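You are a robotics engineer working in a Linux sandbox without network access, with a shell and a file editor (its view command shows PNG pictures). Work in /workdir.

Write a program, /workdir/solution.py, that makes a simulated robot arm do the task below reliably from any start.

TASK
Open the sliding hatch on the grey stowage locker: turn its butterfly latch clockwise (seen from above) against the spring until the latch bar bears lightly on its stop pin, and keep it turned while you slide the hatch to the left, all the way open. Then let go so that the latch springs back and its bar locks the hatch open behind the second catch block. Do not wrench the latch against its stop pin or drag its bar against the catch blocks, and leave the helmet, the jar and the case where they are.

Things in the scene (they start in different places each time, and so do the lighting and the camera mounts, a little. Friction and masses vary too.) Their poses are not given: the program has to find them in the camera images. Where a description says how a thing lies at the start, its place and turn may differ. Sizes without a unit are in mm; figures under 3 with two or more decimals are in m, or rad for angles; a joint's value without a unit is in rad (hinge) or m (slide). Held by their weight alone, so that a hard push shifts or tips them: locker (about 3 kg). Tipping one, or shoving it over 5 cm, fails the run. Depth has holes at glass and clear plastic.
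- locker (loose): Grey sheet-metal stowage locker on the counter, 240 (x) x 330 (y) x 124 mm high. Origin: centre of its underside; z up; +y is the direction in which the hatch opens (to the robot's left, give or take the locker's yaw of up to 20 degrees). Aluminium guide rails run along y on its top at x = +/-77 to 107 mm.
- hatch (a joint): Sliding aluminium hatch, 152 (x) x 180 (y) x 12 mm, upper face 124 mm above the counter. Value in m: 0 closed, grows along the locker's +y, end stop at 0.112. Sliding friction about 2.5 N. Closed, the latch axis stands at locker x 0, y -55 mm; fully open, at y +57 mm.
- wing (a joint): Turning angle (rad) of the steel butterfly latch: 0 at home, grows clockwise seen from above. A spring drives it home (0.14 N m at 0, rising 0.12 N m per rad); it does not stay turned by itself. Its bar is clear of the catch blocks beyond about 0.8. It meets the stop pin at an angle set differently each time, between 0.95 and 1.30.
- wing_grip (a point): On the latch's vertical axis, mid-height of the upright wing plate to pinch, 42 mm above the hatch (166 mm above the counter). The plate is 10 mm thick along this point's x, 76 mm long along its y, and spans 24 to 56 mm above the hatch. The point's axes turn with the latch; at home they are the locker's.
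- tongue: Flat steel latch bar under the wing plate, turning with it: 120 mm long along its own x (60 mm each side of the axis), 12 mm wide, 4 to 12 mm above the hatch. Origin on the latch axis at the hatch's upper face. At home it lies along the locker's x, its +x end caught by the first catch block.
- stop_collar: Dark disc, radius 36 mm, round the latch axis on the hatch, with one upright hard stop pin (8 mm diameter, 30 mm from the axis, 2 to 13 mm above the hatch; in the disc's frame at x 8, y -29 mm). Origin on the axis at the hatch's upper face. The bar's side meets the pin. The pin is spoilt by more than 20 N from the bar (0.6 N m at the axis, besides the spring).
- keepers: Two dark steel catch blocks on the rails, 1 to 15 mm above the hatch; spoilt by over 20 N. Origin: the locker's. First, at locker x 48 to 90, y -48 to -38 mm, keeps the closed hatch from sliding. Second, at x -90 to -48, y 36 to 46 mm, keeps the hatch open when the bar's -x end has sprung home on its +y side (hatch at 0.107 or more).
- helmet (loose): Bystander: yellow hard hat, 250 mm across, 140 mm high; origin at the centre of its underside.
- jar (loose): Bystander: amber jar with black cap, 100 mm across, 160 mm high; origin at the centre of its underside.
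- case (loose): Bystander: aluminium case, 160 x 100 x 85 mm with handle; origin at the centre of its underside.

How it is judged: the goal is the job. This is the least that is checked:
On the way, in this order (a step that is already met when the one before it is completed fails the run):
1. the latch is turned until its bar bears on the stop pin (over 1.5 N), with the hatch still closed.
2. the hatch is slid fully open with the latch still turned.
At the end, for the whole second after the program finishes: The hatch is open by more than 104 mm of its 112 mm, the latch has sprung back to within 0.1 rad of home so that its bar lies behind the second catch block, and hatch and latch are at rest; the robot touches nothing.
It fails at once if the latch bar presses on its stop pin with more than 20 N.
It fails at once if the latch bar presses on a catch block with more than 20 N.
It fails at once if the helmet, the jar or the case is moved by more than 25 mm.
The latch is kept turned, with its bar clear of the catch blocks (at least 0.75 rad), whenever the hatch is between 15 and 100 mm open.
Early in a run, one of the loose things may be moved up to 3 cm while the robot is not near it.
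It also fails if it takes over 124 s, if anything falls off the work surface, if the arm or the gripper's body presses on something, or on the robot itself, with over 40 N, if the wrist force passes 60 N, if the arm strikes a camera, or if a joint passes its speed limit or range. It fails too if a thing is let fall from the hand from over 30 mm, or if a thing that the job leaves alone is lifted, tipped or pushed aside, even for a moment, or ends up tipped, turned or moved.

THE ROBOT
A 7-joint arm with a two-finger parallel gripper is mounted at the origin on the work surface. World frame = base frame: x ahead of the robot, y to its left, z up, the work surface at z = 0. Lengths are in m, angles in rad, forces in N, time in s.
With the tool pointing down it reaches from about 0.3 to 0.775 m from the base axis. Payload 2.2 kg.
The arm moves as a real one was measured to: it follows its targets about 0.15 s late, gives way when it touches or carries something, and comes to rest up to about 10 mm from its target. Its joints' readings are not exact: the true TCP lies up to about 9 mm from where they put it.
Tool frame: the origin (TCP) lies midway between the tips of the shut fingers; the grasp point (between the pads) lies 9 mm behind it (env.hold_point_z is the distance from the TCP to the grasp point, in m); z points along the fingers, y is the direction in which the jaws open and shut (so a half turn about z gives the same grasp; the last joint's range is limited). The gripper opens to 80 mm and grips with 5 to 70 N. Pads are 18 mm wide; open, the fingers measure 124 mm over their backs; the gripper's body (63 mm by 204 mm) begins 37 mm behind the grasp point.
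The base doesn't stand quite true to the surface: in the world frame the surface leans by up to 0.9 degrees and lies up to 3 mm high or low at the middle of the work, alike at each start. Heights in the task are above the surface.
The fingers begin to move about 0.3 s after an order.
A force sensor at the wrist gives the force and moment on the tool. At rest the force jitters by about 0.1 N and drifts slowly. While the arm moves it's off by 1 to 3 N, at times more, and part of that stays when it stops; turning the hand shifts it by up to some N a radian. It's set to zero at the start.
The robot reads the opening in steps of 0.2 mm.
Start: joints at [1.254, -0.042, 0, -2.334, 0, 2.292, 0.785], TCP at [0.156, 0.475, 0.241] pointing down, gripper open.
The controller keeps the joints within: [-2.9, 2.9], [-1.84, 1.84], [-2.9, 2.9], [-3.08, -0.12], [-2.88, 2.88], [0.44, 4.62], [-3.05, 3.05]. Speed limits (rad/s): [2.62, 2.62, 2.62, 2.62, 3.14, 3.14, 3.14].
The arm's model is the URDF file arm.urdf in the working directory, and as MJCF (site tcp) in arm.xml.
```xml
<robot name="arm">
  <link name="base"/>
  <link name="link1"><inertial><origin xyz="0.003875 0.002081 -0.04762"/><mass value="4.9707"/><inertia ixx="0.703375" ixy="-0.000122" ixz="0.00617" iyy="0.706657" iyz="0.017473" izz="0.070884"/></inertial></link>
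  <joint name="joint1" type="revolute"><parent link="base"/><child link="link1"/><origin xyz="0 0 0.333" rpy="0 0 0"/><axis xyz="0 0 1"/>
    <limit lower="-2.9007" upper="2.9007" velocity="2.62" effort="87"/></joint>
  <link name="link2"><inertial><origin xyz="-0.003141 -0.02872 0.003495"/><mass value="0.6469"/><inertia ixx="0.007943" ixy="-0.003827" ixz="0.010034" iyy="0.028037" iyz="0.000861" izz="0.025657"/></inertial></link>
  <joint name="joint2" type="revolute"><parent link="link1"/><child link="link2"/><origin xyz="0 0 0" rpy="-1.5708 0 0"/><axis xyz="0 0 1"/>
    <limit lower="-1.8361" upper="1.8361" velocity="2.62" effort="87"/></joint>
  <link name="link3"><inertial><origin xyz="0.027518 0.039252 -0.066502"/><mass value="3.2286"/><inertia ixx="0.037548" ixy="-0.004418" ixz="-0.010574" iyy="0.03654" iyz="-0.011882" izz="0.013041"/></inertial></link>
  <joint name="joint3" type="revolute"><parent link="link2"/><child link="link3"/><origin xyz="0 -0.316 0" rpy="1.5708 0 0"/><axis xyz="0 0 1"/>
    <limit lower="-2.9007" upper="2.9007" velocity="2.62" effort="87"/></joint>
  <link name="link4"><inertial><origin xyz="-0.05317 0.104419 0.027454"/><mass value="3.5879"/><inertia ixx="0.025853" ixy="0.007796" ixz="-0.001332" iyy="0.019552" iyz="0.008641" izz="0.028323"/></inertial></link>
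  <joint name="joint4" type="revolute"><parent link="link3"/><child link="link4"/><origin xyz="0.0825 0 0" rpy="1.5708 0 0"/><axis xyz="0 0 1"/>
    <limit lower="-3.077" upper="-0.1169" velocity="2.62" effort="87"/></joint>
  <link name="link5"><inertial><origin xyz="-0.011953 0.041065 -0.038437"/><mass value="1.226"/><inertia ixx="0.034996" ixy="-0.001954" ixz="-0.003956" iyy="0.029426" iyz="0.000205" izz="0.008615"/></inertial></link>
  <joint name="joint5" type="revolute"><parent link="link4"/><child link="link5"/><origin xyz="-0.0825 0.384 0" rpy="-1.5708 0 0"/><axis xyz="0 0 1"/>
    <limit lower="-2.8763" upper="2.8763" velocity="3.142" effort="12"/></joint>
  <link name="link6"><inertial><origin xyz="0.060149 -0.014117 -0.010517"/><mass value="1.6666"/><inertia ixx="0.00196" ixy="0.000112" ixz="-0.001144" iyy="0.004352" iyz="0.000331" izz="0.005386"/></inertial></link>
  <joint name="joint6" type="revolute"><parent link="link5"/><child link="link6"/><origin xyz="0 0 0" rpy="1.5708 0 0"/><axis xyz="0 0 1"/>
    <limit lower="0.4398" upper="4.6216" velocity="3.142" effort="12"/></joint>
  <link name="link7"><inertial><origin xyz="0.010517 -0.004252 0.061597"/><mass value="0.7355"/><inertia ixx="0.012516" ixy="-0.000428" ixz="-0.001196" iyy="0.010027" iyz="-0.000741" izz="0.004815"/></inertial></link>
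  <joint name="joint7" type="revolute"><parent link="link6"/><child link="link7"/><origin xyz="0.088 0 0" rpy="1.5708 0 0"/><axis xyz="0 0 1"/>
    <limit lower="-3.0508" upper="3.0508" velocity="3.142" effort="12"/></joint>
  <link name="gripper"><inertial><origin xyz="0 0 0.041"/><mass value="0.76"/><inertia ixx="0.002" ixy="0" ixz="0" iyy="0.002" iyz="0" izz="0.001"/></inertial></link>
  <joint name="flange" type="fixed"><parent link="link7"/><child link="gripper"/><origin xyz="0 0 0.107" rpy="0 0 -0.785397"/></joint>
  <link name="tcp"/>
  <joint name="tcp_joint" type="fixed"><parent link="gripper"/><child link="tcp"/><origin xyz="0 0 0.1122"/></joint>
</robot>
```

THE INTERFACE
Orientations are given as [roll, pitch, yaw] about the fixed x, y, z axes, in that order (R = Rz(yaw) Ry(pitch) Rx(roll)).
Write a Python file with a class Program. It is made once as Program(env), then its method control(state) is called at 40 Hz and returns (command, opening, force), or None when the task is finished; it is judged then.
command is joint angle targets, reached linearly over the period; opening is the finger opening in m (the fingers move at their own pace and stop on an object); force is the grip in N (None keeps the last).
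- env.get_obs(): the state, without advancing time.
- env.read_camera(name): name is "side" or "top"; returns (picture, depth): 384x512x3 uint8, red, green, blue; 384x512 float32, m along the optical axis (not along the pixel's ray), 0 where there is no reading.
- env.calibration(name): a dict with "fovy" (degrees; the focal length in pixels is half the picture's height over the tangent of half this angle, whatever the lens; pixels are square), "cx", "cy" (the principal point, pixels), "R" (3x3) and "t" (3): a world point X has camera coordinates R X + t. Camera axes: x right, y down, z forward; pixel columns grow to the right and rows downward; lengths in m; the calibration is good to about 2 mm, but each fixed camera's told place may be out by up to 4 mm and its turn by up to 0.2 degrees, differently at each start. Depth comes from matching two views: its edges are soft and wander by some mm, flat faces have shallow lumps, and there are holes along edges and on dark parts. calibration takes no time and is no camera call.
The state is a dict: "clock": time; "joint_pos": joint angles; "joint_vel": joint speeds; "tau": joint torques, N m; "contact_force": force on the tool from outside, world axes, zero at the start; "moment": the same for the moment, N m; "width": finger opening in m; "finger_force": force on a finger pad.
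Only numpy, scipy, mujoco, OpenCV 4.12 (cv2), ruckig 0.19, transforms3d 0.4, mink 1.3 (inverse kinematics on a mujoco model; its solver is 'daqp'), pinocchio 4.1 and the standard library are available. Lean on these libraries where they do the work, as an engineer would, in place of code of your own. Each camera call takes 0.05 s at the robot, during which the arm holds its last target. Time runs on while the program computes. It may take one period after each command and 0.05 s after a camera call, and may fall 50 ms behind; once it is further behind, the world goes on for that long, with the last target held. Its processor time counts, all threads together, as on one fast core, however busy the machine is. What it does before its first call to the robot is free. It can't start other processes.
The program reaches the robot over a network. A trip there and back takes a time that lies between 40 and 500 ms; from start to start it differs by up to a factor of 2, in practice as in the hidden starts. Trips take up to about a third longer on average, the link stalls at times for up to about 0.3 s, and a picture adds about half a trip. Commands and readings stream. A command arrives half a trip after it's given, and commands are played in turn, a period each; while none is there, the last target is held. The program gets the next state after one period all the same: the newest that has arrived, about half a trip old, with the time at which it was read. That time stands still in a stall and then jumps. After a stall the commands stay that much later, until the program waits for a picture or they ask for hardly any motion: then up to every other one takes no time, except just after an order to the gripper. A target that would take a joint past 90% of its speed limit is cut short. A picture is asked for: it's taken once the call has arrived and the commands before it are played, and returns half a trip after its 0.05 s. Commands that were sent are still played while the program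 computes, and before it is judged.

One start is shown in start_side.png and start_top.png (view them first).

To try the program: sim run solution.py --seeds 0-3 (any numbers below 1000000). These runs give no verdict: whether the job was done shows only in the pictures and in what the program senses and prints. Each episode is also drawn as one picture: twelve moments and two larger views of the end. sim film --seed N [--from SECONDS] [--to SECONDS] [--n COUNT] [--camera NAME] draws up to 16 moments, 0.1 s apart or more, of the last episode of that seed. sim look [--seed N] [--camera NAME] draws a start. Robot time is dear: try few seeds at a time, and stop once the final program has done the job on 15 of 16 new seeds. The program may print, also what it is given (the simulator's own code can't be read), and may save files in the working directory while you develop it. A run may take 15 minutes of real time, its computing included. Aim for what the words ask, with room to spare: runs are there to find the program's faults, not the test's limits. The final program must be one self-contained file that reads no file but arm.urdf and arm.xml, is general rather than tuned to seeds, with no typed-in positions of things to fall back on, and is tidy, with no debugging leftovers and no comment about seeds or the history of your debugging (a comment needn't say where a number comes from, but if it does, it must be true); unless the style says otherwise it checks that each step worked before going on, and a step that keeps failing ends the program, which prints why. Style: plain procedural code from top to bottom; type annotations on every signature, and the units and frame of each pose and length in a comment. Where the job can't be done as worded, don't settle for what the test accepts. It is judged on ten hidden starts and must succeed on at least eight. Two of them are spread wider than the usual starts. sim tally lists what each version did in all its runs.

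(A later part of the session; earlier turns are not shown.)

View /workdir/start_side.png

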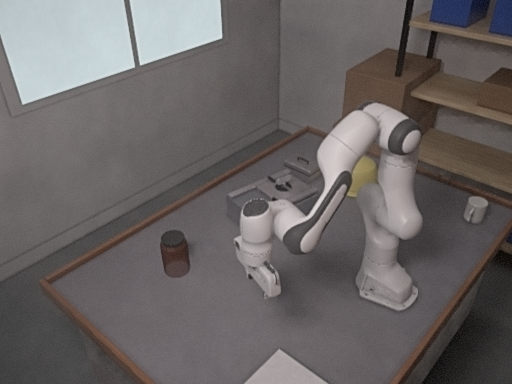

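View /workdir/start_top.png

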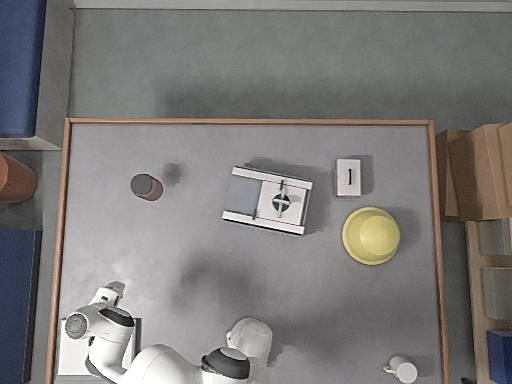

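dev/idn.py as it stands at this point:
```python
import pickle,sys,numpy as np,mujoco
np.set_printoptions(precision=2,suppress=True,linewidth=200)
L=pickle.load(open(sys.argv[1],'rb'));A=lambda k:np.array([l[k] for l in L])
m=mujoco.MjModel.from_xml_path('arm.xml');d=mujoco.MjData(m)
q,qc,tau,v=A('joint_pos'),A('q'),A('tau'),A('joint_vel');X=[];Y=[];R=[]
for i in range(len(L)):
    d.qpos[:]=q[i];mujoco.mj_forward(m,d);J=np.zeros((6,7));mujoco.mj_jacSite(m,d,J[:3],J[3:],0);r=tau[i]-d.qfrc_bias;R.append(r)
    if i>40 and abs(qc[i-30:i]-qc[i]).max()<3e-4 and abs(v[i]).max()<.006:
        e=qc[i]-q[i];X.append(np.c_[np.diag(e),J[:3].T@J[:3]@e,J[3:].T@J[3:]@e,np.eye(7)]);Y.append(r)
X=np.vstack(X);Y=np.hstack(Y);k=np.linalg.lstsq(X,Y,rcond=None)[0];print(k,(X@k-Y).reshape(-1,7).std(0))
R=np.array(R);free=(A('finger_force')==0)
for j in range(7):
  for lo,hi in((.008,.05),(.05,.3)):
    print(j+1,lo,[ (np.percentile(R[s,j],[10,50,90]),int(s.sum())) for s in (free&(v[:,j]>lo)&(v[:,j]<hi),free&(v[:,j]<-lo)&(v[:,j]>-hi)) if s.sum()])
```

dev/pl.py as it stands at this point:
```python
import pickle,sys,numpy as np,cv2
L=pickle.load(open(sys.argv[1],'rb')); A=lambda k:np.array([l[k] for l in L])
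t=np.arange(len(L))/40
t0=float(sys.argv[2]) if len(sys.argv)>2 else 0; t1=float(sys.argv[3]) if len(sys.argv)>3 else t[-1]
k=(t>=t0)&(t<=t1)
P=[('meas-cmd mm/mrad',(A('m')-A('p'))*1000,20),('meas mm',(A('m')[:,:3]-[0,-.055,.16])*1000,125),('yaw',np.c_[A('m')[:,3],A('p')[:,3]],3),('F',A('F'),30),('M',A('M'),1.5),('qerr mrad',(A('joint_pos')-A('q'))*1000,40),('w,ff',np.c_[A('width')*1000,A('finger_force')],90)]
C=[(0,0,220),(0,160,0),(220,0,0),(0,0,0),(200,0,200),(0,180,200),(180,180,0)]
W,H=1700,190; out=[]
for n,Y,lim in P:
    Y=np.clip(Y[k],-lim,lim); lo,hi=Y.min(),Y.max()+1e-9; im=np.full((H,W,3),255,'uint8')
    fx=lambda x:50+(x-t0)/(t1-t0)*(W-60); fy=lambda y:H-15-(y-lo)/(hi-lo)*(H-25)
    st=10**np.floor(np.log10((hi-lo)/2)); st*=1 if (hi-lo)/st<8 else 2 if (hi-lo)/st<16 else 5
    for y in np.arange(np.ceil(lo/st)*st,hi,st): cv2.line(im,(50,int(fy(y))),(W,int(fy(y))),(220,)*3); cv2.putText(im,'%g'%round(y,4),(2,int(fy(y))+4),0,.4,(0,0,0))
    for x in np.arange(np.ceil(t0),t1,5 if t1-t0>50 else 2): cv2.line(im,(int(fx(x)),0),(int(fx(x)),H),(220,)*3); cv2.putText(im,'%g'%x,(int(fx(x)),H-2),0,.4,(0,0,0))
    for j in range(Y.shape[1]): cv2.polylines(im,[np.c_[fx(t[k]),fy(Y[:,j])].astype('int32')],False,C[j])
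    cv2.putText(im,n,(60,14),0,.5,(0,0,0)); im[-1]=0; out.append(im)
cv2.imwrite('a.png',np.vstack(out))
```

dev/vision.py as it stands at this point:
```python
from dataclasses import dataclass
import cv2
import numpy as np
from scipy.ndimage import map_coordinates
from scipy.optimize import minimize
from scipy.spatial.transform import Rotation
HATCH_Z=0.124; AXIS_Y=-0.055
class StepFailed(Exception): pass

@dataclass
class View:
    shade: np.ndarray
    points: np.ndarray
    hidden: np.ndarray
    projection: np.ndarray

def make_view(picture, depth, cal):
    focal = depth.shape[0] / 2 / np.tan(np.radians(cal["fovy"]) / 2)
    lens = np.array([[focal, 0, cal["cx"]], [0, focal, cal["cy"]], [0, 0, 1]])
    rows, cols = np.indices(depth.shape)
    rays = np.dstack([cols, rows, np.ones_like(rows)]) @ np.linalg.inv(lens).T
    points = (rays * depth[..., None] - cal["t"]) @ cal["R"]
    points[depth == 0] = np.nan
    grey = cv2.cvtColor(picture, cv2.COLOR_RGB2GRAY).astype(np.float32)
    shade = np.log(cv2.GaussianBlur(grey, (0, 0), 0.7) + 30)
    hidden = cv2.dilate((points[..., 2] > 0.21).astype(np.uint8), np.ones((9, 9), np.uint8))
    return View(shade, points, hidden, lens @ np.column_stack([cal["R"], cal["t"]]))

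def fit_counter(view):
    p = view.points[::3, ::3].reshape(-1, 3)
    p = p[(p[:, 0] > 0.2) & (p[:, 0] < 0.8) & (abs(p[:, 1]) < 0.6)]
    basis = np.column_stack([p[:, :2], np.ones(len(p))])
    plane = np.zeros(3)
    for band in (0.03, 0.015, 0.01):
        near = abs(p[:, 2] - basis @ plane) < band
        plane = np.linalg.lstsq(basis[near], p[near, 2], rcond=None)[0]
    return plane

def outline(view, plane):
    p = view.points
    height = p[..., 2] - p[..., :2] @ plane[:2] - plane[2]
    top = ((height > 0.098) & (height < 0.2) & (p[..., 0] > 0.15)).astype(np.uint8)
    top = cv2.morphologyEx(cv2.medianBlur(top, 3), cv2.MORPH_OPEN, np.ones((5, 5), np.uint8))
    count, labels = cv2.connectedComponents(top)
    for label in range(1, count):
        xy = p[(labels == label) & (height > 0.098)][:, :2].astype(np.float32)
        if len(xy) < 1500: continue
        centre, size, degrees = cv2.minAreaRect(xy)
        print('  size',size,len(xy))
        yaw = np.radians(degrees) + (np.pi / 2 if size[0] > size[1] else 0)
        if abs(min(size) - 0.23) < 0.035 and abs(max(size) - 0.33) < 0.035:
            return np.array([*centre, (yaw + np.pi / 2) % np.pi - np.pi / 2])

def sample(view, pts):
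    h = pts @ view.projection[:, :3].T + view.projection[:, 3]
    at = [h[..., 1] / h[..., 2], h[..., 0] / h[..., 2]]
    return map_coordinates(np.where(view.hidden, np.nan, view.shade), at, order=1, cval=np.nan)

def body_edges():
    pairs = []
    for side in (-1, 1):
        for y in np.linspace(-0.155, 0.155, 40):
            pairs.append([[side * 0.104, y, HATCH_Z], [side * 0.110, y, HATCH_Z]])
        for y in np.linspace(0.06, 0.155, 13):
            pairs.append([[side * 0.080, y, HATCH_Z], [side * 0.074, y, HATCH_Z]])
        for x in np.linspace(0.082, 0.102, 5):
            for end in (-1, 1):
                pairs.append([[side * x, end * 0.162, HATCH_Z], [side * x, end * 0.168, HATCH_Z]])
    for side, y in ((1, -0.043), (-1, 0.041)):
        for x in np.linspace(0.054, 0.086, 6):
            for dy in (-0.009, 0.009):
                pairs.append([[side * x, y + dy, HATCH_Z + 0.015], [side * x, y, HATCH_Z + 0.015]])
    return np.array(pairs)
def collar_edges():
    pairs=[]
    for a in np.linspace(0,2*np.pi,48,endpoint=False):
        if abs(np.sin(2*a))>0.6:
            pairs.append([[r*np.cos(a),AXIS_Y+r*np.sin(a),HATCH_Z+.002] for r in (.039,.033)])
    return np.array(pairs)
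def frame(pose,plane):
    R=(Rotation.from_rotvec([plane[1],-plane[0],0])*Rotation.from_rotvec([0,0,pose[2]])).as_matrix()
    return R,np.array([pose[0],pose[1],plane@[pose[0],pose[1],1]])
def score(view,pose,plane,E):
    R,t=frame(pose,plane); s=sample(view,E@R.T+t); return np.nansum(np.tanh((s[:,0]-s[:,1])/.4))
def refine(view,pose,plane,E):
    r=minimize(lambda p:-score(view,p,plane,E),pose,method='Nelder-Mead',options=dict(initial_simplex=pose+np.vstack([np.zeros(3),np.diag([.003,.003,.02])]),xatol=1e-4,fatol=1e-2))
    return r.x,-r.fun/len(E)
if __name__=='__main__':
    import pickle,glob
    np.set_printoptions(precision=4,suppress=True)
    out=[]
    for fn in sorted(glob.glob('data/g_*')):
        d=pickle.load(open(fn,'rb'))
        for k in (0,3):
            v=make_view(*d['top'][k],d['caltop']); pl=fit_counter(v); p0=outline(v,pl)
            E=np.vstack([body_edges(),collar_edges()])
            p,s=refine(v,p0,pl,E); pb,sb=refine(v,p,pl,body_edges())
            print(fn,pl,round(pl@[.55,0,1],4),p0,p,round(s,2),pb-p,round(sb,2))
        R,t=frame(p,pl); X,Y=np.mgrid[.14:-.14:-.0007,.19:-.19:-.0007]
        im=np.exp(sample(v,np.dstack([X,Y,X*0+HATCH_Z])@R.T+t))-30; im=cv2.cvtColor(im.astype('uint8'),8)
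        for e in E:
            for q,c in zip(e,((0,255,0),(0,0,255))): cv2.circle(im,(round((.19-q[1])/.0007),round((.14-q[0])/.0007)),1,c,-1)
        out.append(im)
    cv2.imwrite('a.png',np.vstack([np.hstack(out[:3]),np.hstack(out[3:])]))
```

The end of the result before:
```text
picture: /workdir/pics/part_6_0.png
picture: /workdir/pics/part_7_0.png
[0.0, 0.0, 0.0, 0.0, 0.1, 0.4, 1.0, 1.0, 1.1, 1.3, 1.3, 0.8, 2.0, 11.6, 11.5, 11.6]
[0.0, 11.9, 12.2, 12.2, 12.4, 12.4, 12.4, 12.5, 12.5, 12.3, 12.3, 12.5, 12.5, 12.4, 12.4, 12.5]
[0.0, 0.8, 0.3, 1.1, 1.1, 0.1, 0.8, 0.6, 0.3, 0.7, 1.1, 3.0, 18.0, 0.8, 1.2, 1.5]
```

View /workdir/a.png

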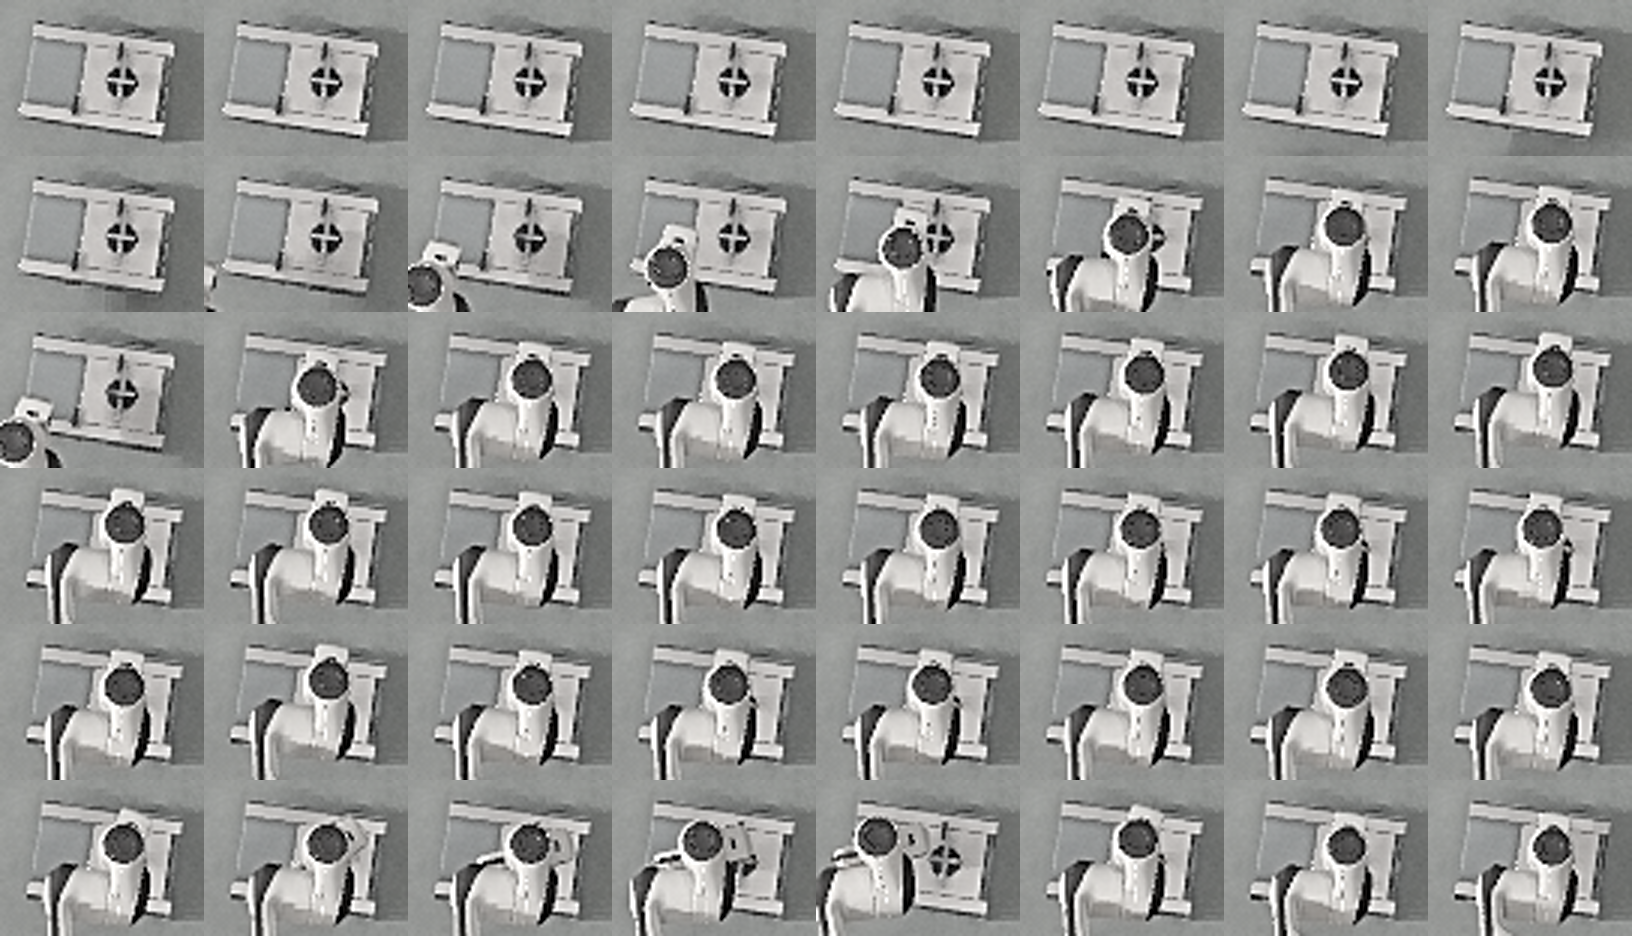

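```bash
cd /workdir; cat >> dev/idn.py <<'E'
for h in ([40,30,50,25,35,25,10,750,15],[40,30,50,25,35,25,10,400,15],[40,50,50,25,20,25,15,600,10]):
    print(h,(X[:,:9]@h-Y).reshape(-1,7).std(0))
E
python dev/idn.py data/exp.pkl | tail -3
cat > solution.py <<'E'
"""Open the stowage locker's sliding hatch and let its latch lock it open.

The top camera finds the locker, and two light touches find the latch axis.
The hand pinches the wing plate, turns it until the wrist feels the stop pin,
slides the hatch to its end stop and lets go. The camera checks the result.

Units: m, rad, s, N and N m throughout.
World frame: the robot's base frame.
Locker frame: origin at the centre of the locker's underside, z up, +y the way
    the hatch opens.
Hand pose: [x, y, z, turn], the TCP (m, locker frame) with the tool pointing
    down, and its turn (rad, clockwise from above). At turn 0 the jaws shut
    along the locker's x, so that the turn is the latch's angle.

Steps that take robot time are generators, yielding one command per period.
"""
from collections import deque
from dataclasses import dataclass, field
from typing import Any, Generator, Optional

import cv2
import mink
import mujoco
import numpy as np
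from scipy.ndimage import map_coordinates
from scipy.optimize import minimize
from scipy.spatial.transform import Rotation

Command = tuple[np.ndarray, float, float]  # joint targets (rad), opening (m), grip (N)
Step = Generator[Command, None, Any]

PERIOD = 0.025  # s
X, Y, Z, TURN = np.eye(4)  # unit steps of a hand pose

# The locker: m, locker frame.
HATCH_Z = 0.124  # upper face of hatch and rails
GRIP_Z = 0.166  # middle of the wing plate
CLEAR_Z = 0.235  # TCP height that clears the latch and the bystanders
CLOSED_Y = -0.055  # latch axis with the hatch closed
TRAVEL = 0.112  # from closed to the end stop
LOCKING_TRAVEL = 0.107  # least travel at which the bar can spring home
WING_HALF_LENGTH = 0.038
WING_THICKNESS = 0.010

# The latch.
SPRING_PRELOAD = 0.14  # N m
SPRING_RATE = 0.12  # N m / rad
FREE_TURN = 0.85  # rad, short of the earliest stop pin
LAST_TURN = 1.42  # rad, past the latest stop pin
PIN_RADIUS = 0.030  # m from the latch axis
PIN_FORCE = 4.0  # N, bearing lightly

# The arm. Stiffness and friction are rough fits to logged motion.
JOINT_STIFFNESS = np.array([40.0, 50.0, 50.0, 25.0, 20.0, 25.0, 15.0])  # N m / rad
TOOL_STIFFNESS = np.array([600.0] * 3 + [10.0] * 3)  # N / m, N m / rad
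JOINT_FRICTION = np.array([1.0, 1.45, 0.9, 0.7, 0.8, 0.85, 0.37])  # N m
FRICTION_SHARE = 0.8  # part of the friction that is fed forward
PAD_HALF_WIDTH = 0.009  # m
AIM_ERROR = 0.018  # m, allowance for camera and joint errors together
TOUCH_MOMENT = 0.15  # N m at the wrist, under 1 N at the fingertips
HOLD_DOWN = 10.0  # N on the latch, so that the locker grips the counter better

GRIP_TRIES = 3
LAST_TRY_TIME = 45.0  # s, a later try would not leave time for the job


class StepFailed(Exception):
    """A step did not have its effect; the message says why."""


@dataclass
class View:
    """One picture from the top camera."""

    shade: np.ndarray  # log brightness per pixel, NaN where the arm is in the way
    points: np.ndarray  # m, world frame, per pixel, NaN where there is no depth
    projection: np.ndarray  # 3x4, world frame (m) to pixels


@dataclass
class Locker:
    """Where the locker stands."""

    counter: np.ndarray  # the counter's plane, z = [x, y, 1] . counter (m, world frame)
    place: np.ndarray  # [x, y, yaw] on the counter (m, m, rad, world frame)


@dataclass
class Robot:
    """What the robot last reported, and what it is being asked to do."""

    env: Any
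    state: dict
    planned: mink.Configuration
    sensed: mink.Configuration
    tasks: tuple[mink.FrameTask, mink.PostureTask]
    frame: mink.SE3 = field(default_factory=mink.SE3.identity)  # locker to world (m)
    # Hand pose asked for.
    target: np.ndarray = field(default_factory=lambda: np.zeros(4))
    # Direction (-1 to 1) in which each joint was last driven.
    heading: np.ndarray = field(default_factory=lambda: np.zeros(7))
    # Unloaded wrist reading (N, N m, world axes) = [1, cos turn, sin turn] . bias.
    bias: np.ndarray = field(default_factory=lambda: np.zeros((3, 6)))
    # Latest wrist readings (N, N m, world axes).
    readings: deque = field(default_factory=lambda: deque(maxlen=4))
    press: float = 0.0  # N, downwards
    opening: float = 0.08  # m
    grip: float = 10.0  # N


# ---------------------------------------------------------------- seeing


def take_view(env: Any) -> View:
    """Take a picture with the top camera."""
    picture, depth = env.read_camera("top")
    camera = env.calibration("top")
    focal = depth.shape[0] / 2 / np.tan(np.radians(camera["fovy"]) / 2)  # pixels
    lens = np.array([[focal, 0, camera["cx"]], [0, focal, camera["cy"]], [0, 0, 1]])
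    rows, columns = np.indices(depth.shape)
    rays = np.dstack([columns, rows, np.ones_like(rows)]) @ np.linalg.inv(lens).T
    points = (rays * depth[..., None] - camera["t"]) @ camera["R"]  # m, world frame
    points[depth == 0] = np.nan
    grey = cv2.cvtColor(picture, cv2.COLOR_RGB2GRAY).astype(np.float32)
    shade = np.log(cv2.GaussianBlur(grey, (0, 0), 0.7) + 30)
    arm = (points[..., 2] > 0.21).astype(np.uint8)  # m, above all that is on the counter
    shade[cv2.dilate(arm, np.ones((9, 9), np.uint8)) > 0] = np.nan
    return View(shade, points, lens @ np.column_stack([camera["R"], camera["t"]]))


def locker_frame(locker: Locker) -> mink.SE3:
    """The transform from the locker frame to the world frame (m)."""
    x, y, yaw = locker.place
    lean = mink.SO3.exp(np.array([locker.counter[1], -locker.counter[0], 0.0]))
    origin = np.array([x, y, locker.counter @ [x, y, 1]])
    return mink.SE3.from_rotation_and_translation(lean @ mink.SO3.from_z_radians(yaw), origin)


def body_edges() -> np.ndarray:
    """(Bright, dark) point pairs across the rails' and catch blocks' edges (m, locker frame)."""
    pairs = []
    for side, block_y in ((1, -0.043), (-1, 0.041)):
        for y in np.linspace(-0.155, 0.155, 30):
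            pairs.append([[side * 0.104, y, 0], [side * 0.110, y, 0]])
        for y in np.linspace(0.06, 0.155, 8):
            pairs.append([[side * 0.080, y, 0], [side * 0.074, y, 0]])
        for sign in (-1, 1):
            for x in side * np.linspace(0.082, 0.102, 5):
                pairs.append([[x, sign * 0.162, 0], [x, sign * 0.168, 0]])
            for x in side * np.linspace(0.054, 0.086, 6):
                pairs.append([[x, block_y + sign * 0.009, 0.015], [x, block_y, 0.015]])
    return np.array(pairs) + [0, 0, HATCH_Z]


def latch_edges(travel: float, turn: float) -> np.ndarray:
    """(Bright, dark) point pairs on collar, bar and wing plate (m, locker frame).

    They are for a hatch that is open by travel (m) and a latch at turn (rad).
    """
    pairs = []
    for angle in np.linspace(0, 2 * np.pi, 48, endpoint=False):
        if abs(np.sin(2 * angle)) > 0.6:
            pairs.append([[r * np.cos(angle), r * np.sin(angle), 0.002] for r in (0.039, 0.033)])
    for along in (-0.030, -0.026, -0.022, 0.022, 0.026, 0.030):
        for sign in (-1, 1):
            pairs.append([[along, sign * across, 0.012] for across in (0.003, 0.009)])
            pairs.append([[sign * across, along, 0.056] for across in (0.002, 0.008)])
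    turned = np.array(pairs) @ Rotation.from_euler("z", -turn).as_matrix().T
    return turned + [0, CLOSED_Y + travel, HATCH_Z]


def edge_match(view: View, locker: Locker, pairs: np.ndarray) -> np.ndarray:
    """Mean contrast (-1 to 1) of each set of pairs (..., n, 2, 3; m, locker frame)."""
    projection = view.projection @ locker_frame(locker).as_matrix()
    u, v, w = projection[:, :3] @ pairs.reshape(-1, 3).T + projection[:, 3:]
    shade = map_coordinates(view.shade, [v / w, u / w], order=1, cval=np.nan)
    shade = shade.reshape(pairs.shape[:-1])
    contrast = np.tanh((shade[..., 0] - shade[..., 1]) / 0.4)
    seen = np.isfinite(contrast).sum(axis=-1)
    return np.nansum(contrast, axis=-1) / np.maximum(seen, 0.4 * contrast.shape[-1])


def fit_counter(view: View) -> np.ndarray:
    """The counter's plane, z = [x, y, 1] . plane (m, world frame), within the arm's reach."""
    points = view.points[::3, ::3].reshape(-1, 3)
    points = points[(points[:, 0] > 0.2) & (np.hypot(points[:, 0], points[:, 1]) < 0.85)]
    basis = np.column_stack([points[:, :2], np.ones(len(points))])
    plane = np.zeros(3)
    for band in (0.03, 0.015, 0.01):  # m either side of the plane
        near = abs(points[:, 2] - basis @ plane) < band
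        plane = np.linalg.lstsq(basis[near], points[near, 2], rcond=None)[0]
    return plane


def spot_locker(view: View) -> Locker:
    """Find the locker roughly, as the raised patch that has its length and width."""
    counter = fit_counter(view)
    height = view.points[..., 2] - view.points[..., :2] @ counter[:2] - counter[2]  # m
    raised = (height > 0.098) & (height < 0.2) & (view.points[..., 0] > 0.15)
    patches = cv2.medianBlur(raised.astype(np.uint8), 3)
    patches = cv2.morphologyEx(patches, cv2.MORPH_OPEN, np.ones((7, 7), np.uint8))
    count, labels = cv2.connectedComponents(patches)
    found = []
    for label in range(1, count):
        outline = view.points[(labels == label) & raised][:, :2]  # m, world frame
        centre, size, degrees = cv2.minAreaRect(outline.astype(np.float32))
        yaw = np.radians(degrees) + (np.pi / 2 if size[0] > size[1] else 0)
        misfit = np.hypot(min(size) - 0.23, max(size) - 0.33)  # m
        if misfit < 0.06 and np.hypot(*centre) < 0.9:
            found.append((misfit, *centre, (yaw + np.pi / 2) % np.pi - np.pi / 2))
    if not found:
        raise StepFailed("nothing of the locker's size is in view")
    return Locker(counter, np.array(min(found)[1:]))


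def fit_locker(view: View, guess: Locker) -> Locker:
    """Fit the locker's edges to the picture, within about 4 cm and 0.2 rad of the guess."""
    edges = body_edges()
    # Trial shifts: m, locker frame.
    shifts = np.mgrid[-0.039:0.04:0.003, -0.039:0.04:0.003, 0:1].reshape(3, -1).T
    trials = []
    for yaw in np.linspace(-0.2, 0.2, 15):
        turned = Locker(guess.counter, guess.place + [0, 0, yaw])
        match = edge_match(view, turned, edges + shifts[:, None, None])
        origin = locker_frame(turned).apply(shifts[match.argmax()])  # m, world frame
        trials.append((match.max(), *origin[:2], turned.place[2]))
    start = np.array(max(trials)[1:])

    def mismatch(place: np.ndarray) -> float:
        return -float(edge_match(view, Locker(guess.counter, place), edges))

    simplex = start + np.vstack([np.zeros(3), np.diag([0.002, 0.002, 0.015])])
    fit = minimize(mismatch, start, method="Nelder-Mead", options={"initial_simplex": simplex})
    if -fit.fun < 0.3:
        raise StepFailed(f"the locker's edges match the picture poorly ({-fit.fun:.2f})")
    return Locker(guess.counter, fit.x)


def read_latch(view: View, locker: Locker) -> tuple[float, float]:
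    """The hatch's travel (m) and the latch's turn (rad), as the picture shows them."""
    travels = np.arange(-0.004, TRAVEL + 0.005, 0.0005)
    shifts = np.outer(travels, [0, 1, 0])[:, None, None]  # m, locker frame
    trials = []
    for turn in np.arange(-0.1, 1.31, 0.02):
        match = edge_match(view, locker, latch_edges(0.0, turn) + shifts)
        trials.append((match.max(), travels[match.argmax()], turn))
    match, travel, turn = max(trials)
    if match < 0.3:
        raise StepFailed("the latch cannot be made out in the picture")
    return travel, turn


def look(env: Any, guess: Optional[Locker]) -> tuple[View, Locker]:
    """Find the locker, near the guess if there is one, in up to three pictures."""
    for _ in range(3):
        view = take_view(env)
        try:
            return view, fit_locker(view, guess or spot_locker(view))
        except StepFailed as failure:
            reason = str(failure)
    raise StepFailed(reason)


# ---------------------------------------------------------------- feeling and moving


def make_robot(env: Any) -> Robot:
    """Load the arm's model and set up its inverse kinematics, with joint 3 kept at zero."""
    model = mujoco.MjModel.from_xml_path("arm.xml")
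    reach = mink.FrameTask("tcp", "site", position_cost=1.0, orientation_cost=0.5)
    elbow = mink.PostureTask(model, cost=0.01 * np.eye(7)[2])
    elbow.set_target(np.zeros(7))
    state = env.get_obs()
    planned = mink.Configuration(model, np.array(state["joint_pos"]))
    return Robot(env, state, planned, mink.Configuration(model), (reach, elbow))


def pose_of(robot: Robot, joints: mink.Configuration) -> np.ndarray:
    """The hand pose (m, rad, locker frame) for the given joint angles."""
    tool = robot.frame.inverse() @ joints.get_transform_frame_to_world("tcp", "site")
    axis = tool.rotation().as_matrix()[:, 0]
    return np.append(tool.translation(), np.arctan2(axis[0], axis[1]))


def hand_pose(robot: Robot) -> np.ndarray:
    """The hand pose (m, rad, locker frame) by the joints' readings."""
    robot.sensed.update(robot.state["joint_pos"])
    return pose_of(robot, robot.sensed)


def work_on(robot: Robot, locker: Locker) -> None:
    """Give hand poses in this locker's frame from now on; the hand stays where it is."""
    robot.frame = locker_frame(locker)
    robot.target = pose_of(robot, robot.planned)


def bias_terms(robot: Robot) -> np.ndarray:
    """The terms in the hand's turn that the wrist sensor's bias depends on."""
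    turn = hand_pose(robot)[3]
    return np.array([1.0, np.cos(turn), np.sin(turn)])


def load(robot: Robot) -> np.ndarray:
    """The force (N) and the moment (N m) on the tool, as two rows, locker axes."""
    wrench = np.mean(robot.readings, axis=0) - bias_terms(robot) @ robot.bias
    return wrench.reshape(2, 3) @ robot.frame.rotation().as_matrix()


def drive(robot: Robot, target: np.ndarray) -> Step:
    """Command a hand pose (m, rad, locker frame) for one period.

    The arm acts as a spring, so joint friction and the downward press are fed
    forward as offsets of the joint targets.
    """
    robot.target = target
    attitude = mink.SO3.from_rpy_radians(np.pi, 0.0, np.pi / 2 - target[3])
    tool = mink.SE3.from_rotation_and_translation(attitude, target[:3])  # m, locker frame
    robot.tasks[0].set_target(robot.frame @ tool)
    before = robot.planned.q
    for _ in range(2):
        change = mink.solve_ik(robot.planned, robot.tasks, 1.0, "daqp", damping=1e-5)
        robot.planned.integrate_inplace(change, 1.0)
    robot.heading = np.clip(robot.heading + (robot.planned.q - before) / 0.001, -1, 1)
    jacobian = robot.planned.get_frame_jacobian("tcp", "site")  # tool axes, z down
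    stiffness = np.diag(JOINT_STIFFNESS) + jacobian.T @ np.diag(TOOL_STIFFNESS) @ jacobian
    torque = FRICTION_SHARE * JOINT_FRICTION * robot.heading + robot.press * jacobian[2]
    yield robot.planned.q + np.linalg.solve(stiffness, torque), robot.opening, robot.grip


def ramp(seconds: float) -> np.ndarray:
    """A smooth rise from 0 to 1, one value per period."""
    return (1 - np.cos(np.linspace(0, np.pi, round(seconds / PERIOD) + 1)[1:])) / 2


def move(robot: Robot, goal: np.ndarray, seconds: float, limit: float = np.inf) -> Step:
    """Go straight to a hand pose (m, rad, locker frame), unless the force passes limit (N)."""
    start = robot.target
    for share in ramp(seconds):
        yield from drive(robot, start + share * (goal - start))
        if np.linalg.norm(load(robot)[0]) > limit:
            raise StepFailed("the hand ran into something")


def rest(robot: Robot) -> Step:
    """Wait, for 3 s at most, until the commands are played and arm and fingers are still."""
    start = robot.state["clock"]
    since, anchor = start, np.zeros(4)
    for _ in ramp(3.0):
        yield from drive(robot, robot.target)
        now = robot.state["clock"]
        lengths = np.append(hand_pose(robot)[:3], robot.state["width"])  # m, locker frame
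        if np.linalg.norm(lengths - anchor) > 0.0003:
            since, anchor = now, lengths
        if now - start > 0.6 and now - since > 0.25:
            return


def settle(robot: Robot, goal: np.ndarray, tolerance: float) -> Step:
    """Trim the target until the hand is near a pose (m, rad, locker frame); tolerance in m."""
    weights = np.array([1.0, 0.7, 0.3, 0.05])  # x matters most; the last is m per rad
    for _ in range(4):
        yield from rest(robot)
        error = goal - hand_pose(robot)
        if np.max(abs(error) * weights) < tolerance:
            return
        yield from move(robot, robot.target + error, 0.5)
    yield from rest(robot)
    if np.max(abs(goal - hand_pose(robot)) * weights) > 4 * tolerance:
        raise StepFailed("the hand does not get to where it is sent")


def zero_wrist(robot: Robot) -> Step:
    """Take the wrist's present reading as no load."""
    offsets = []
    for _ in ramp(0.3):
        yield from drive(robot, robot.target)
        offsets.append(robot.readings[-1] - bias_terms(robot) @ robot.bias)
    robot.bias[0] += np.mean(offsets, axis=0)


def touch(robot: Robot, direction: np.ndarray) -> Step:
    """Creep along a level direction; return the hand pose (m, rad, locker frame) at contact."""
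    speed = 0.005  # m / s
    yield from zero_wrist(robot)
    tilt_axis = np.cross([0, 0, 1], direction[:3])  # of the moment that the contact makes
    for _ in ramp(2 * AIM_ERROR / speed + 1.0):
        yield from drive(robot, robot.target + direction * speed * PERIOD)
        if load(robot)[1] @ tilt_axis > TOUCH_MOMENT:
            contact = hand_pose(robot)
            yield from move(robot, robot.target - 0.008 * direction, 0.2)
            return contact
    raise StepFailed("the fingers did not find the wing plate")


def comply(robot: Robot, advance: np.ndarray) -> Step:
    """Advance the hand (m, rad, locker frame) for one period, yielding across the rails."""
    force = load(robot)[0] - [0, 0, robot.press]  # N, locker axes
    if np.linalg.norm(force) > 20:
        raise StepFailed("the latch or the hatch is jammed")
    give = 0.0005 * force[0] * X + 0.0002 * force[2] * Z  # m / s
    yield from drive(robot, robot.target + advance + give * PERIOD)


def extra_moment(robot: Robot) -> float:
    """The moment (N m) with which the latch resists the hand, less the spring's."""
    return load(robot)[1, 2] - SPRING_PRELOAD - SPRING_RATE * hand_pose(robot)[3]


# ---------------------------------------------------------------- the steps of the job


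def beside_wing(height: float) -> np.ndarray:
    """The hand pose (m, rad, locker frame) off the wing plate's +y end, at a TCP height (m)."""
    return (CLOSED_Y + WING_HALF_LENGTH + PAD_HALF_WIDTH + AIM_ERROR) * Y + height * Z


def calibrate_wrist(robot: Robot) -> Step:
    """Turn the empty hand above the locker to learn how turning shifts the wrist's reading."""
    hover = beside_wing(CLEAR_Z)
    yield from move(robot, hover + LAST_TURN * TURN, 3.5)
    yield from rest(robot)
    terms, readings = [], []
    for share in np.append(ramp(3.5), np.ones(30)):
        yield from drive(robot, hover + (1 - share) * LAST_TURN * TURN)
        terms.append(bias_terms(robot))
        readings.append(robot.readings[-1])
    robot.bias = np.linalg.lstsq(terms, readings, rcond=None)[0]


def find_axis(robot: Robot, locker: Locker) -> Step:
    """Touch the wing plate's end and side; return the pose (m, rad, locker frame) to pinch at."""
    height = GRIP_Z - robot.env.hold_point_z  # m, TCP, locker frame
    robot.opening = 0.6 * WING_THICKNESS
    yield from move(robot, beside_wing(CLEAR_Z), 0.8)
    yield from move(robot, beside_wing(height), 1.8, limit=10.0)
    yield from settle(robot, beside_wing(height), 0.003)
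    end = yield from touch(robot, -Y)

    robot.opening = WING_THICKNESS + 2 * AIM_ERROR
    yield from drive(robot, robot.target)
    _, seen = look(robot.env, locker)
    if np.any(abs(seen.place - locker.place) > [0.004, 0.004, 0.03]):
        raise StepFailed("the locker has moved")
    centre = (end[1] - PAD_HALF_WIDTH - WING_HALF_LENGTH) * Y + height * Z
    yield from rest(robot)
    yield from move(robot, centre, 1.8, limit=5.0)
    yield from rest(robot)
    side = yield from touch(robot, X)
    return centre + (side[0] - (robot.state["width"] - WING_THICKNESS) / 2) * X


def pinch_wing(robot: Robot, centre: np.ndarray) -> Step:
    """Centre the jaws at a hand pose (m, rad, locker frame) and shut them on the wing plate."""
    yield from move(robot, centre, 1.0)
    robot.opening = 2.2 * WING_THICKNESS
    yield from settle(robot, centre, 0.0007)
    yield from zero_wrist(robot)
    robot.opening = 0.0
    yield from move(robot, robot.target, 0.6)
    robot.grip = 60.0
    yield from move(robot, robot.target, 0.6)
    yield from rest(robot)
    check_grip(robot)


def check_grip(robot: Robot) -> None:
    """Fail unless the wing plate lies flat between the pads."""
    width = robot.state["width"]  # m
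    if abs(width - WING_THICKNESS) > 0.002:
        raise StepFailed(f"the wing plate is not in the jaws (opening {1000 * width:.1f} mm)")


def grip_latch(robot: Robot, locker: Locker) -> Step:
    """Get hold of the wing plate on its axis, in a few tries; return where the locker stands."""
    for _ in range(GRIP_TRIES):
        _, locker = look(robot.env, locker)
        work_on(robot, locker)
        try:
            centre = yield from find_axis(robot, locker)
            yield from pinch_wing(robot, centre)
            return locker
        except StepFailed as failure:
            print(f"No grip: {failure}.")
        if robot.state["clock"] > LAST_TRY_TIME:
            break
        yield from withdraw(robot)
    raise StepFailed("the wing plate could not be gripped")


def turn_to_pin(robot: Robot) -> Step:
    """Turn the latch until its bar meets the pin; return the latch's own friction (N m)."""
    creep = 0.025 * PERIOD * TURN  # slow enough to stop in time over a slow link
    for share in ramp(1.5):
        robot.press = share * HOLD_DOWN
        yield from comply(robot, np.zeros(4))
    for share in np.diff(ramp(5.0), prepend=0):
        yield from comply(robot, share * FREE_TURN * TURN)
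    moments = []
    for _ in ramp(2.0):
        yield from comply(robot, creep)
        moments.append(extra_moment(robot))
    friction = float(np.median(moments[len(moments) // 2:]))
    while extra_moment(robot) - friction < 0.6 * PIN_FORCE * PIN_RADIUS:
        if robot.target[3] > LAST_TURN:
            raise StepFailed("the latch did not meet its stop pin")
        yield from comply(robot, creep)
    check_grip(robot)
    return friction


def bear_on_pin(robot: Robot, friction: float, stop: float, speed: float) -> Step:
    """Keep the bar lightly on the pin for one period, while sliding at speed (m / s).

    friction is the latch's own (N m); the commanded turn stays near stop (rad).
    """
    shortfall = friction + PIN_FORCE * PIN_RADIUS - extra_moment(robot)  # N m
    turn = np.clip(robot.target[3] + 0.06 * shortfall * PERIOD, stop - 0.05, stop + 0.03)
    yield from comply(robot, speed * PERIOD * Y + (turn - robot.target[3]) * TURN)
    check_grip(robot)


def open_hatch(robot: Robot) -> Step:
    """Turn the gripped latch to its pin and slide the hatch to its end stop."""
    closed = hand_pose(robot)[1]  # m, locker y
    friction = yield from turn_to_pin(robot)
    stop = robot.target[3]  # rad
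    for _ in ramp(2.0):
        yield from bear_on_pin(robot, friction, stop, 0.0)
    bearing = (extra_moment(robot) - friction) / PIN_RADIUS  # N
    if bearing < 1.5:
        raise StepFailed("the bar does not bear on the stop pin")
    print(f"Latch turned {hand_pose(robot)[3]:.2f} rad, about {bearing:.1f} N on the pin.")

    drags = []  # N against the slide
    for tick in range(round(25.0 / PERIOD)):
        left = closed + TRAVEL - hand_pose(robot)[1]  # m to the end stop
        drags.append(-load(robot)[0, 1])
        if left < 0.004 and np.mean(drags[-6:]) > np.median(drags[-160:]) + 1.5:
            print(f"Hatch at its end stop after {1000 * (TRAVEL - left):.0f} mm.")
            return
        if left < -0.008:
            print("Hatch slid its full length, but its end stop was not felt.")
            return
        speed = min(0.015 * tick * PERIOD, np.clip(0.5 * (left - 0.006), 0.003, 0.015))  # m / s
        yield from bear_on_pin(robot, friction, stop, speed)
    raise StepFailed("the hatch does not slide all the way")


def let_go(robot: Robot) -> Step:
    """Open the jaws slowly, so that the spring takes the latch home between them."""
    for share in ramp(2.0):
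        robot.press = (1 - share) * HOLD_DOWN
        yield from comply(robot, -0.015 * PERIOD * TURN)
    for share in ramp(2.5):
        robot.opening = WING_THICKNESS + share * (0.08 - WING_THICKNESS)
        yield from drive(robot, robot.target)
    yield from rest(robot)
    # The plate's ends come home close to the pads: turn away from them before rising.
    yield from move(robot, robot.target - 0.6 * TURN, 1.2)


def withdraw(robot: Robot) -> Step:
    """Release whatever is held and rise clear of the locker."""
    robot.press, robot.opening, robot.grip = 0.0, 0.08, 10.0
    yield from move(robot, robot.target, 0.5)
    yield from move(robot, robot.target + (CLEAR_Z - robot.target[2]) * Z, 1.2)


def check_locked_open(robot: Robot, locker: Locker) -> None:
    """Fail unless the camera shows the hatch open and the latch at home."""
    travel, turn = read_latch(*look(robot.env, locker))  # m, rad
    seen = f"the hatch is open {1000 * travel:.1f} mm and the latch is at {turn:.2f} rad"
    if travel < LOCKING_TRAVEL or abs(turn) > 0.1:
        raise StepFailed(f"not locked open: {seen}")
    print(f"Done: {seen}.")


def do_job(robot: Robot) -> Step:
    """The whole job, from the first picture to the last."""
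    # The start leaves the camera a free view: m, world frame.
    home = robot.planned.get_transform_frame_to_world("tcp", "site").translation()
    try:
        _, locker = look(robot.env, None)
        work_on(robot, locker)
        yield from calibrate_wrist(robot)
        locker = yield from grip_latch(robot, locker)
        yield from open_hatch(robot)
        yield from let_go(robot)
        yield from withdraw(robot)
        yield from move(robot, np.append(robot.frame.inverse().apply(home), 0.0), 3.0)
        yield from rest(robot)
        check_locked_open(robot, locker)
    except StepFailed as failure:
        print(f"Stopped: {failure}.")
        robot.target = pose_of(robot, robot.planned)
        yield from withdraw(robot)


class Program:
    """Runs the job one control period at a time."""

    def __init__(self, env: Any) -> None:
        self.robot = make_robot(env)
        self.job = do_job(self.robot)

    def control(self, state: dict) -> Optional[Command]:
        self.robot.state = state
        self.robot.readings.append(np.append(state["contact_force"], state["moment"]))
        return next(self.job, None)
E
cat > dev/tail.py <<'E'

import pickle as _pk, inspect as _in
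_P=Program; _look=look; _looks=[]; _pics=[]
def look(env,guess):
    v,l=_look(env,guess); _looks.append(l.place); _pics.append((v.shade,v.projection,l.counter,l.place))
    print('  look',np.round(l.place,4),round(float(edge_match(v,l,body_edges())),2),'d',np.round((l.place-_looks[max(len(_looks)-2,0)])*1000,1)); return v,l
_pw=pinch_wing
def pinch_wing(r,c):
    yield from _pw(r,c); print('  centre',np.round(c*1000,1),'held',np.round((hand_pose(r)-c)*1000,1),'F',load(r)[0].round(1),'t',r.state['clock'])
class Program(_P):
    def control(s,st):
        if not hasattr(s,'log'): s.log=[]; s.id='%d'%(abs(s.robot.env.calibration('top')['t'][0])*1e7)
        c=_P.control(s,st); r=s.robot
        if c is None:
            _pk.dump(s.log,open(f'data/r_{s.id}.pkl','wb')); _pk.dump(_pics,open(f'data/p_{s.id}.pkl','wb'))
            L=[l for l in s.log if l['tag']=='open_hatch']
            if L:
                ex=np.array([l['M'][2]-.14-.12*l['m'][3] for l in L]); F=np.array([l['F'] for l in L]); y=[l['m'][1] for l in L if l['sub']=='turn_to_pin']
                print('  peak extra Nm %.2f'%ex.max(),'F range',F.min(0).round(1),F.max(0).round(1),'y in turn %.1f'%((y[-1]-y[0])*1000))
            print('  log',s.id); return None
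        g=s.job.gi_yieldfrom; F,M=load(r)
        s.log.append(dict(st,p=r.target.copy(),m=hand_pose(r),q=c[0],F=F,M=M,tag=g.__name__,sub=getattr(g.gi_yieldfrom,'__name__','')))
        return c
E
cat > dev/run.sh <<'E'
cd /workdir; cat solution.py dev/tail.py > dev/logged.py; sim run dev/logged.py --seeds $1
E
sh dev/run.sh 0; python dev/pl.py data/r_379171.pkl 8
```

View /workdir/a.png

```text
[40, 30, 50, 25, 35, 25, 10, 750, 15] [0.03 0.25 0.03 0.35 0.07 0.25 0.02]
[40, 30, 50, 25, 35, 25, 10, 400, 15] [0.25 0.42 0.26 0.29 0.04 0.1  0.02]
[40, 50, 50, 25, 20, 25, 15, 600, 10] [0.07 0.11 0.07 0.25 0.05 0.17 0.03]
seed 0: ran (88.55 s, 0.71 s of it while the program computed)
  peaks (forces smoothed over 0.04 s; joint_speed as a share of its limit): {'wrist_N': 13.98, 'joint_speed': 0.26}
  printed:
      look [ 0.48   -0.0034 -0.1517] 0.74 d [0. 0. 0.]
      look [ 0.4825 -0.0203 -0.1502] 0.74 d [  2.5 -16.9   1.5]
      look [ 0.4828 -0.0194 -0.1517] 0.64 d [ 0.3  0.9 -1.5]
      centre [  0.4 -60.1 157.2   0. ] held [ 0.2  0.3  1.7 -1.3] F [-0.3 -0.2 -0.1] t 35.45
    Latch turned 1.26 rad, about 6.2 N on the pin.
    Hatch at its end stop after 113 mm.
      look [ 0.481  -0.0189 -0.151 ] 0.68 d [-1.8  0.5  0.6]
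    Done: the hatch is open 110.5 mm and the latch is at 0.02 rad.
      peak extra Nm 0.20 F range [-1.7 -4.2 -0.2] [ 2.1  0.2 13.9] y in turn -0.2
      log 379171
seed 0 drawn, picture: /workdir/pics/film_8_0.png
1 run
```

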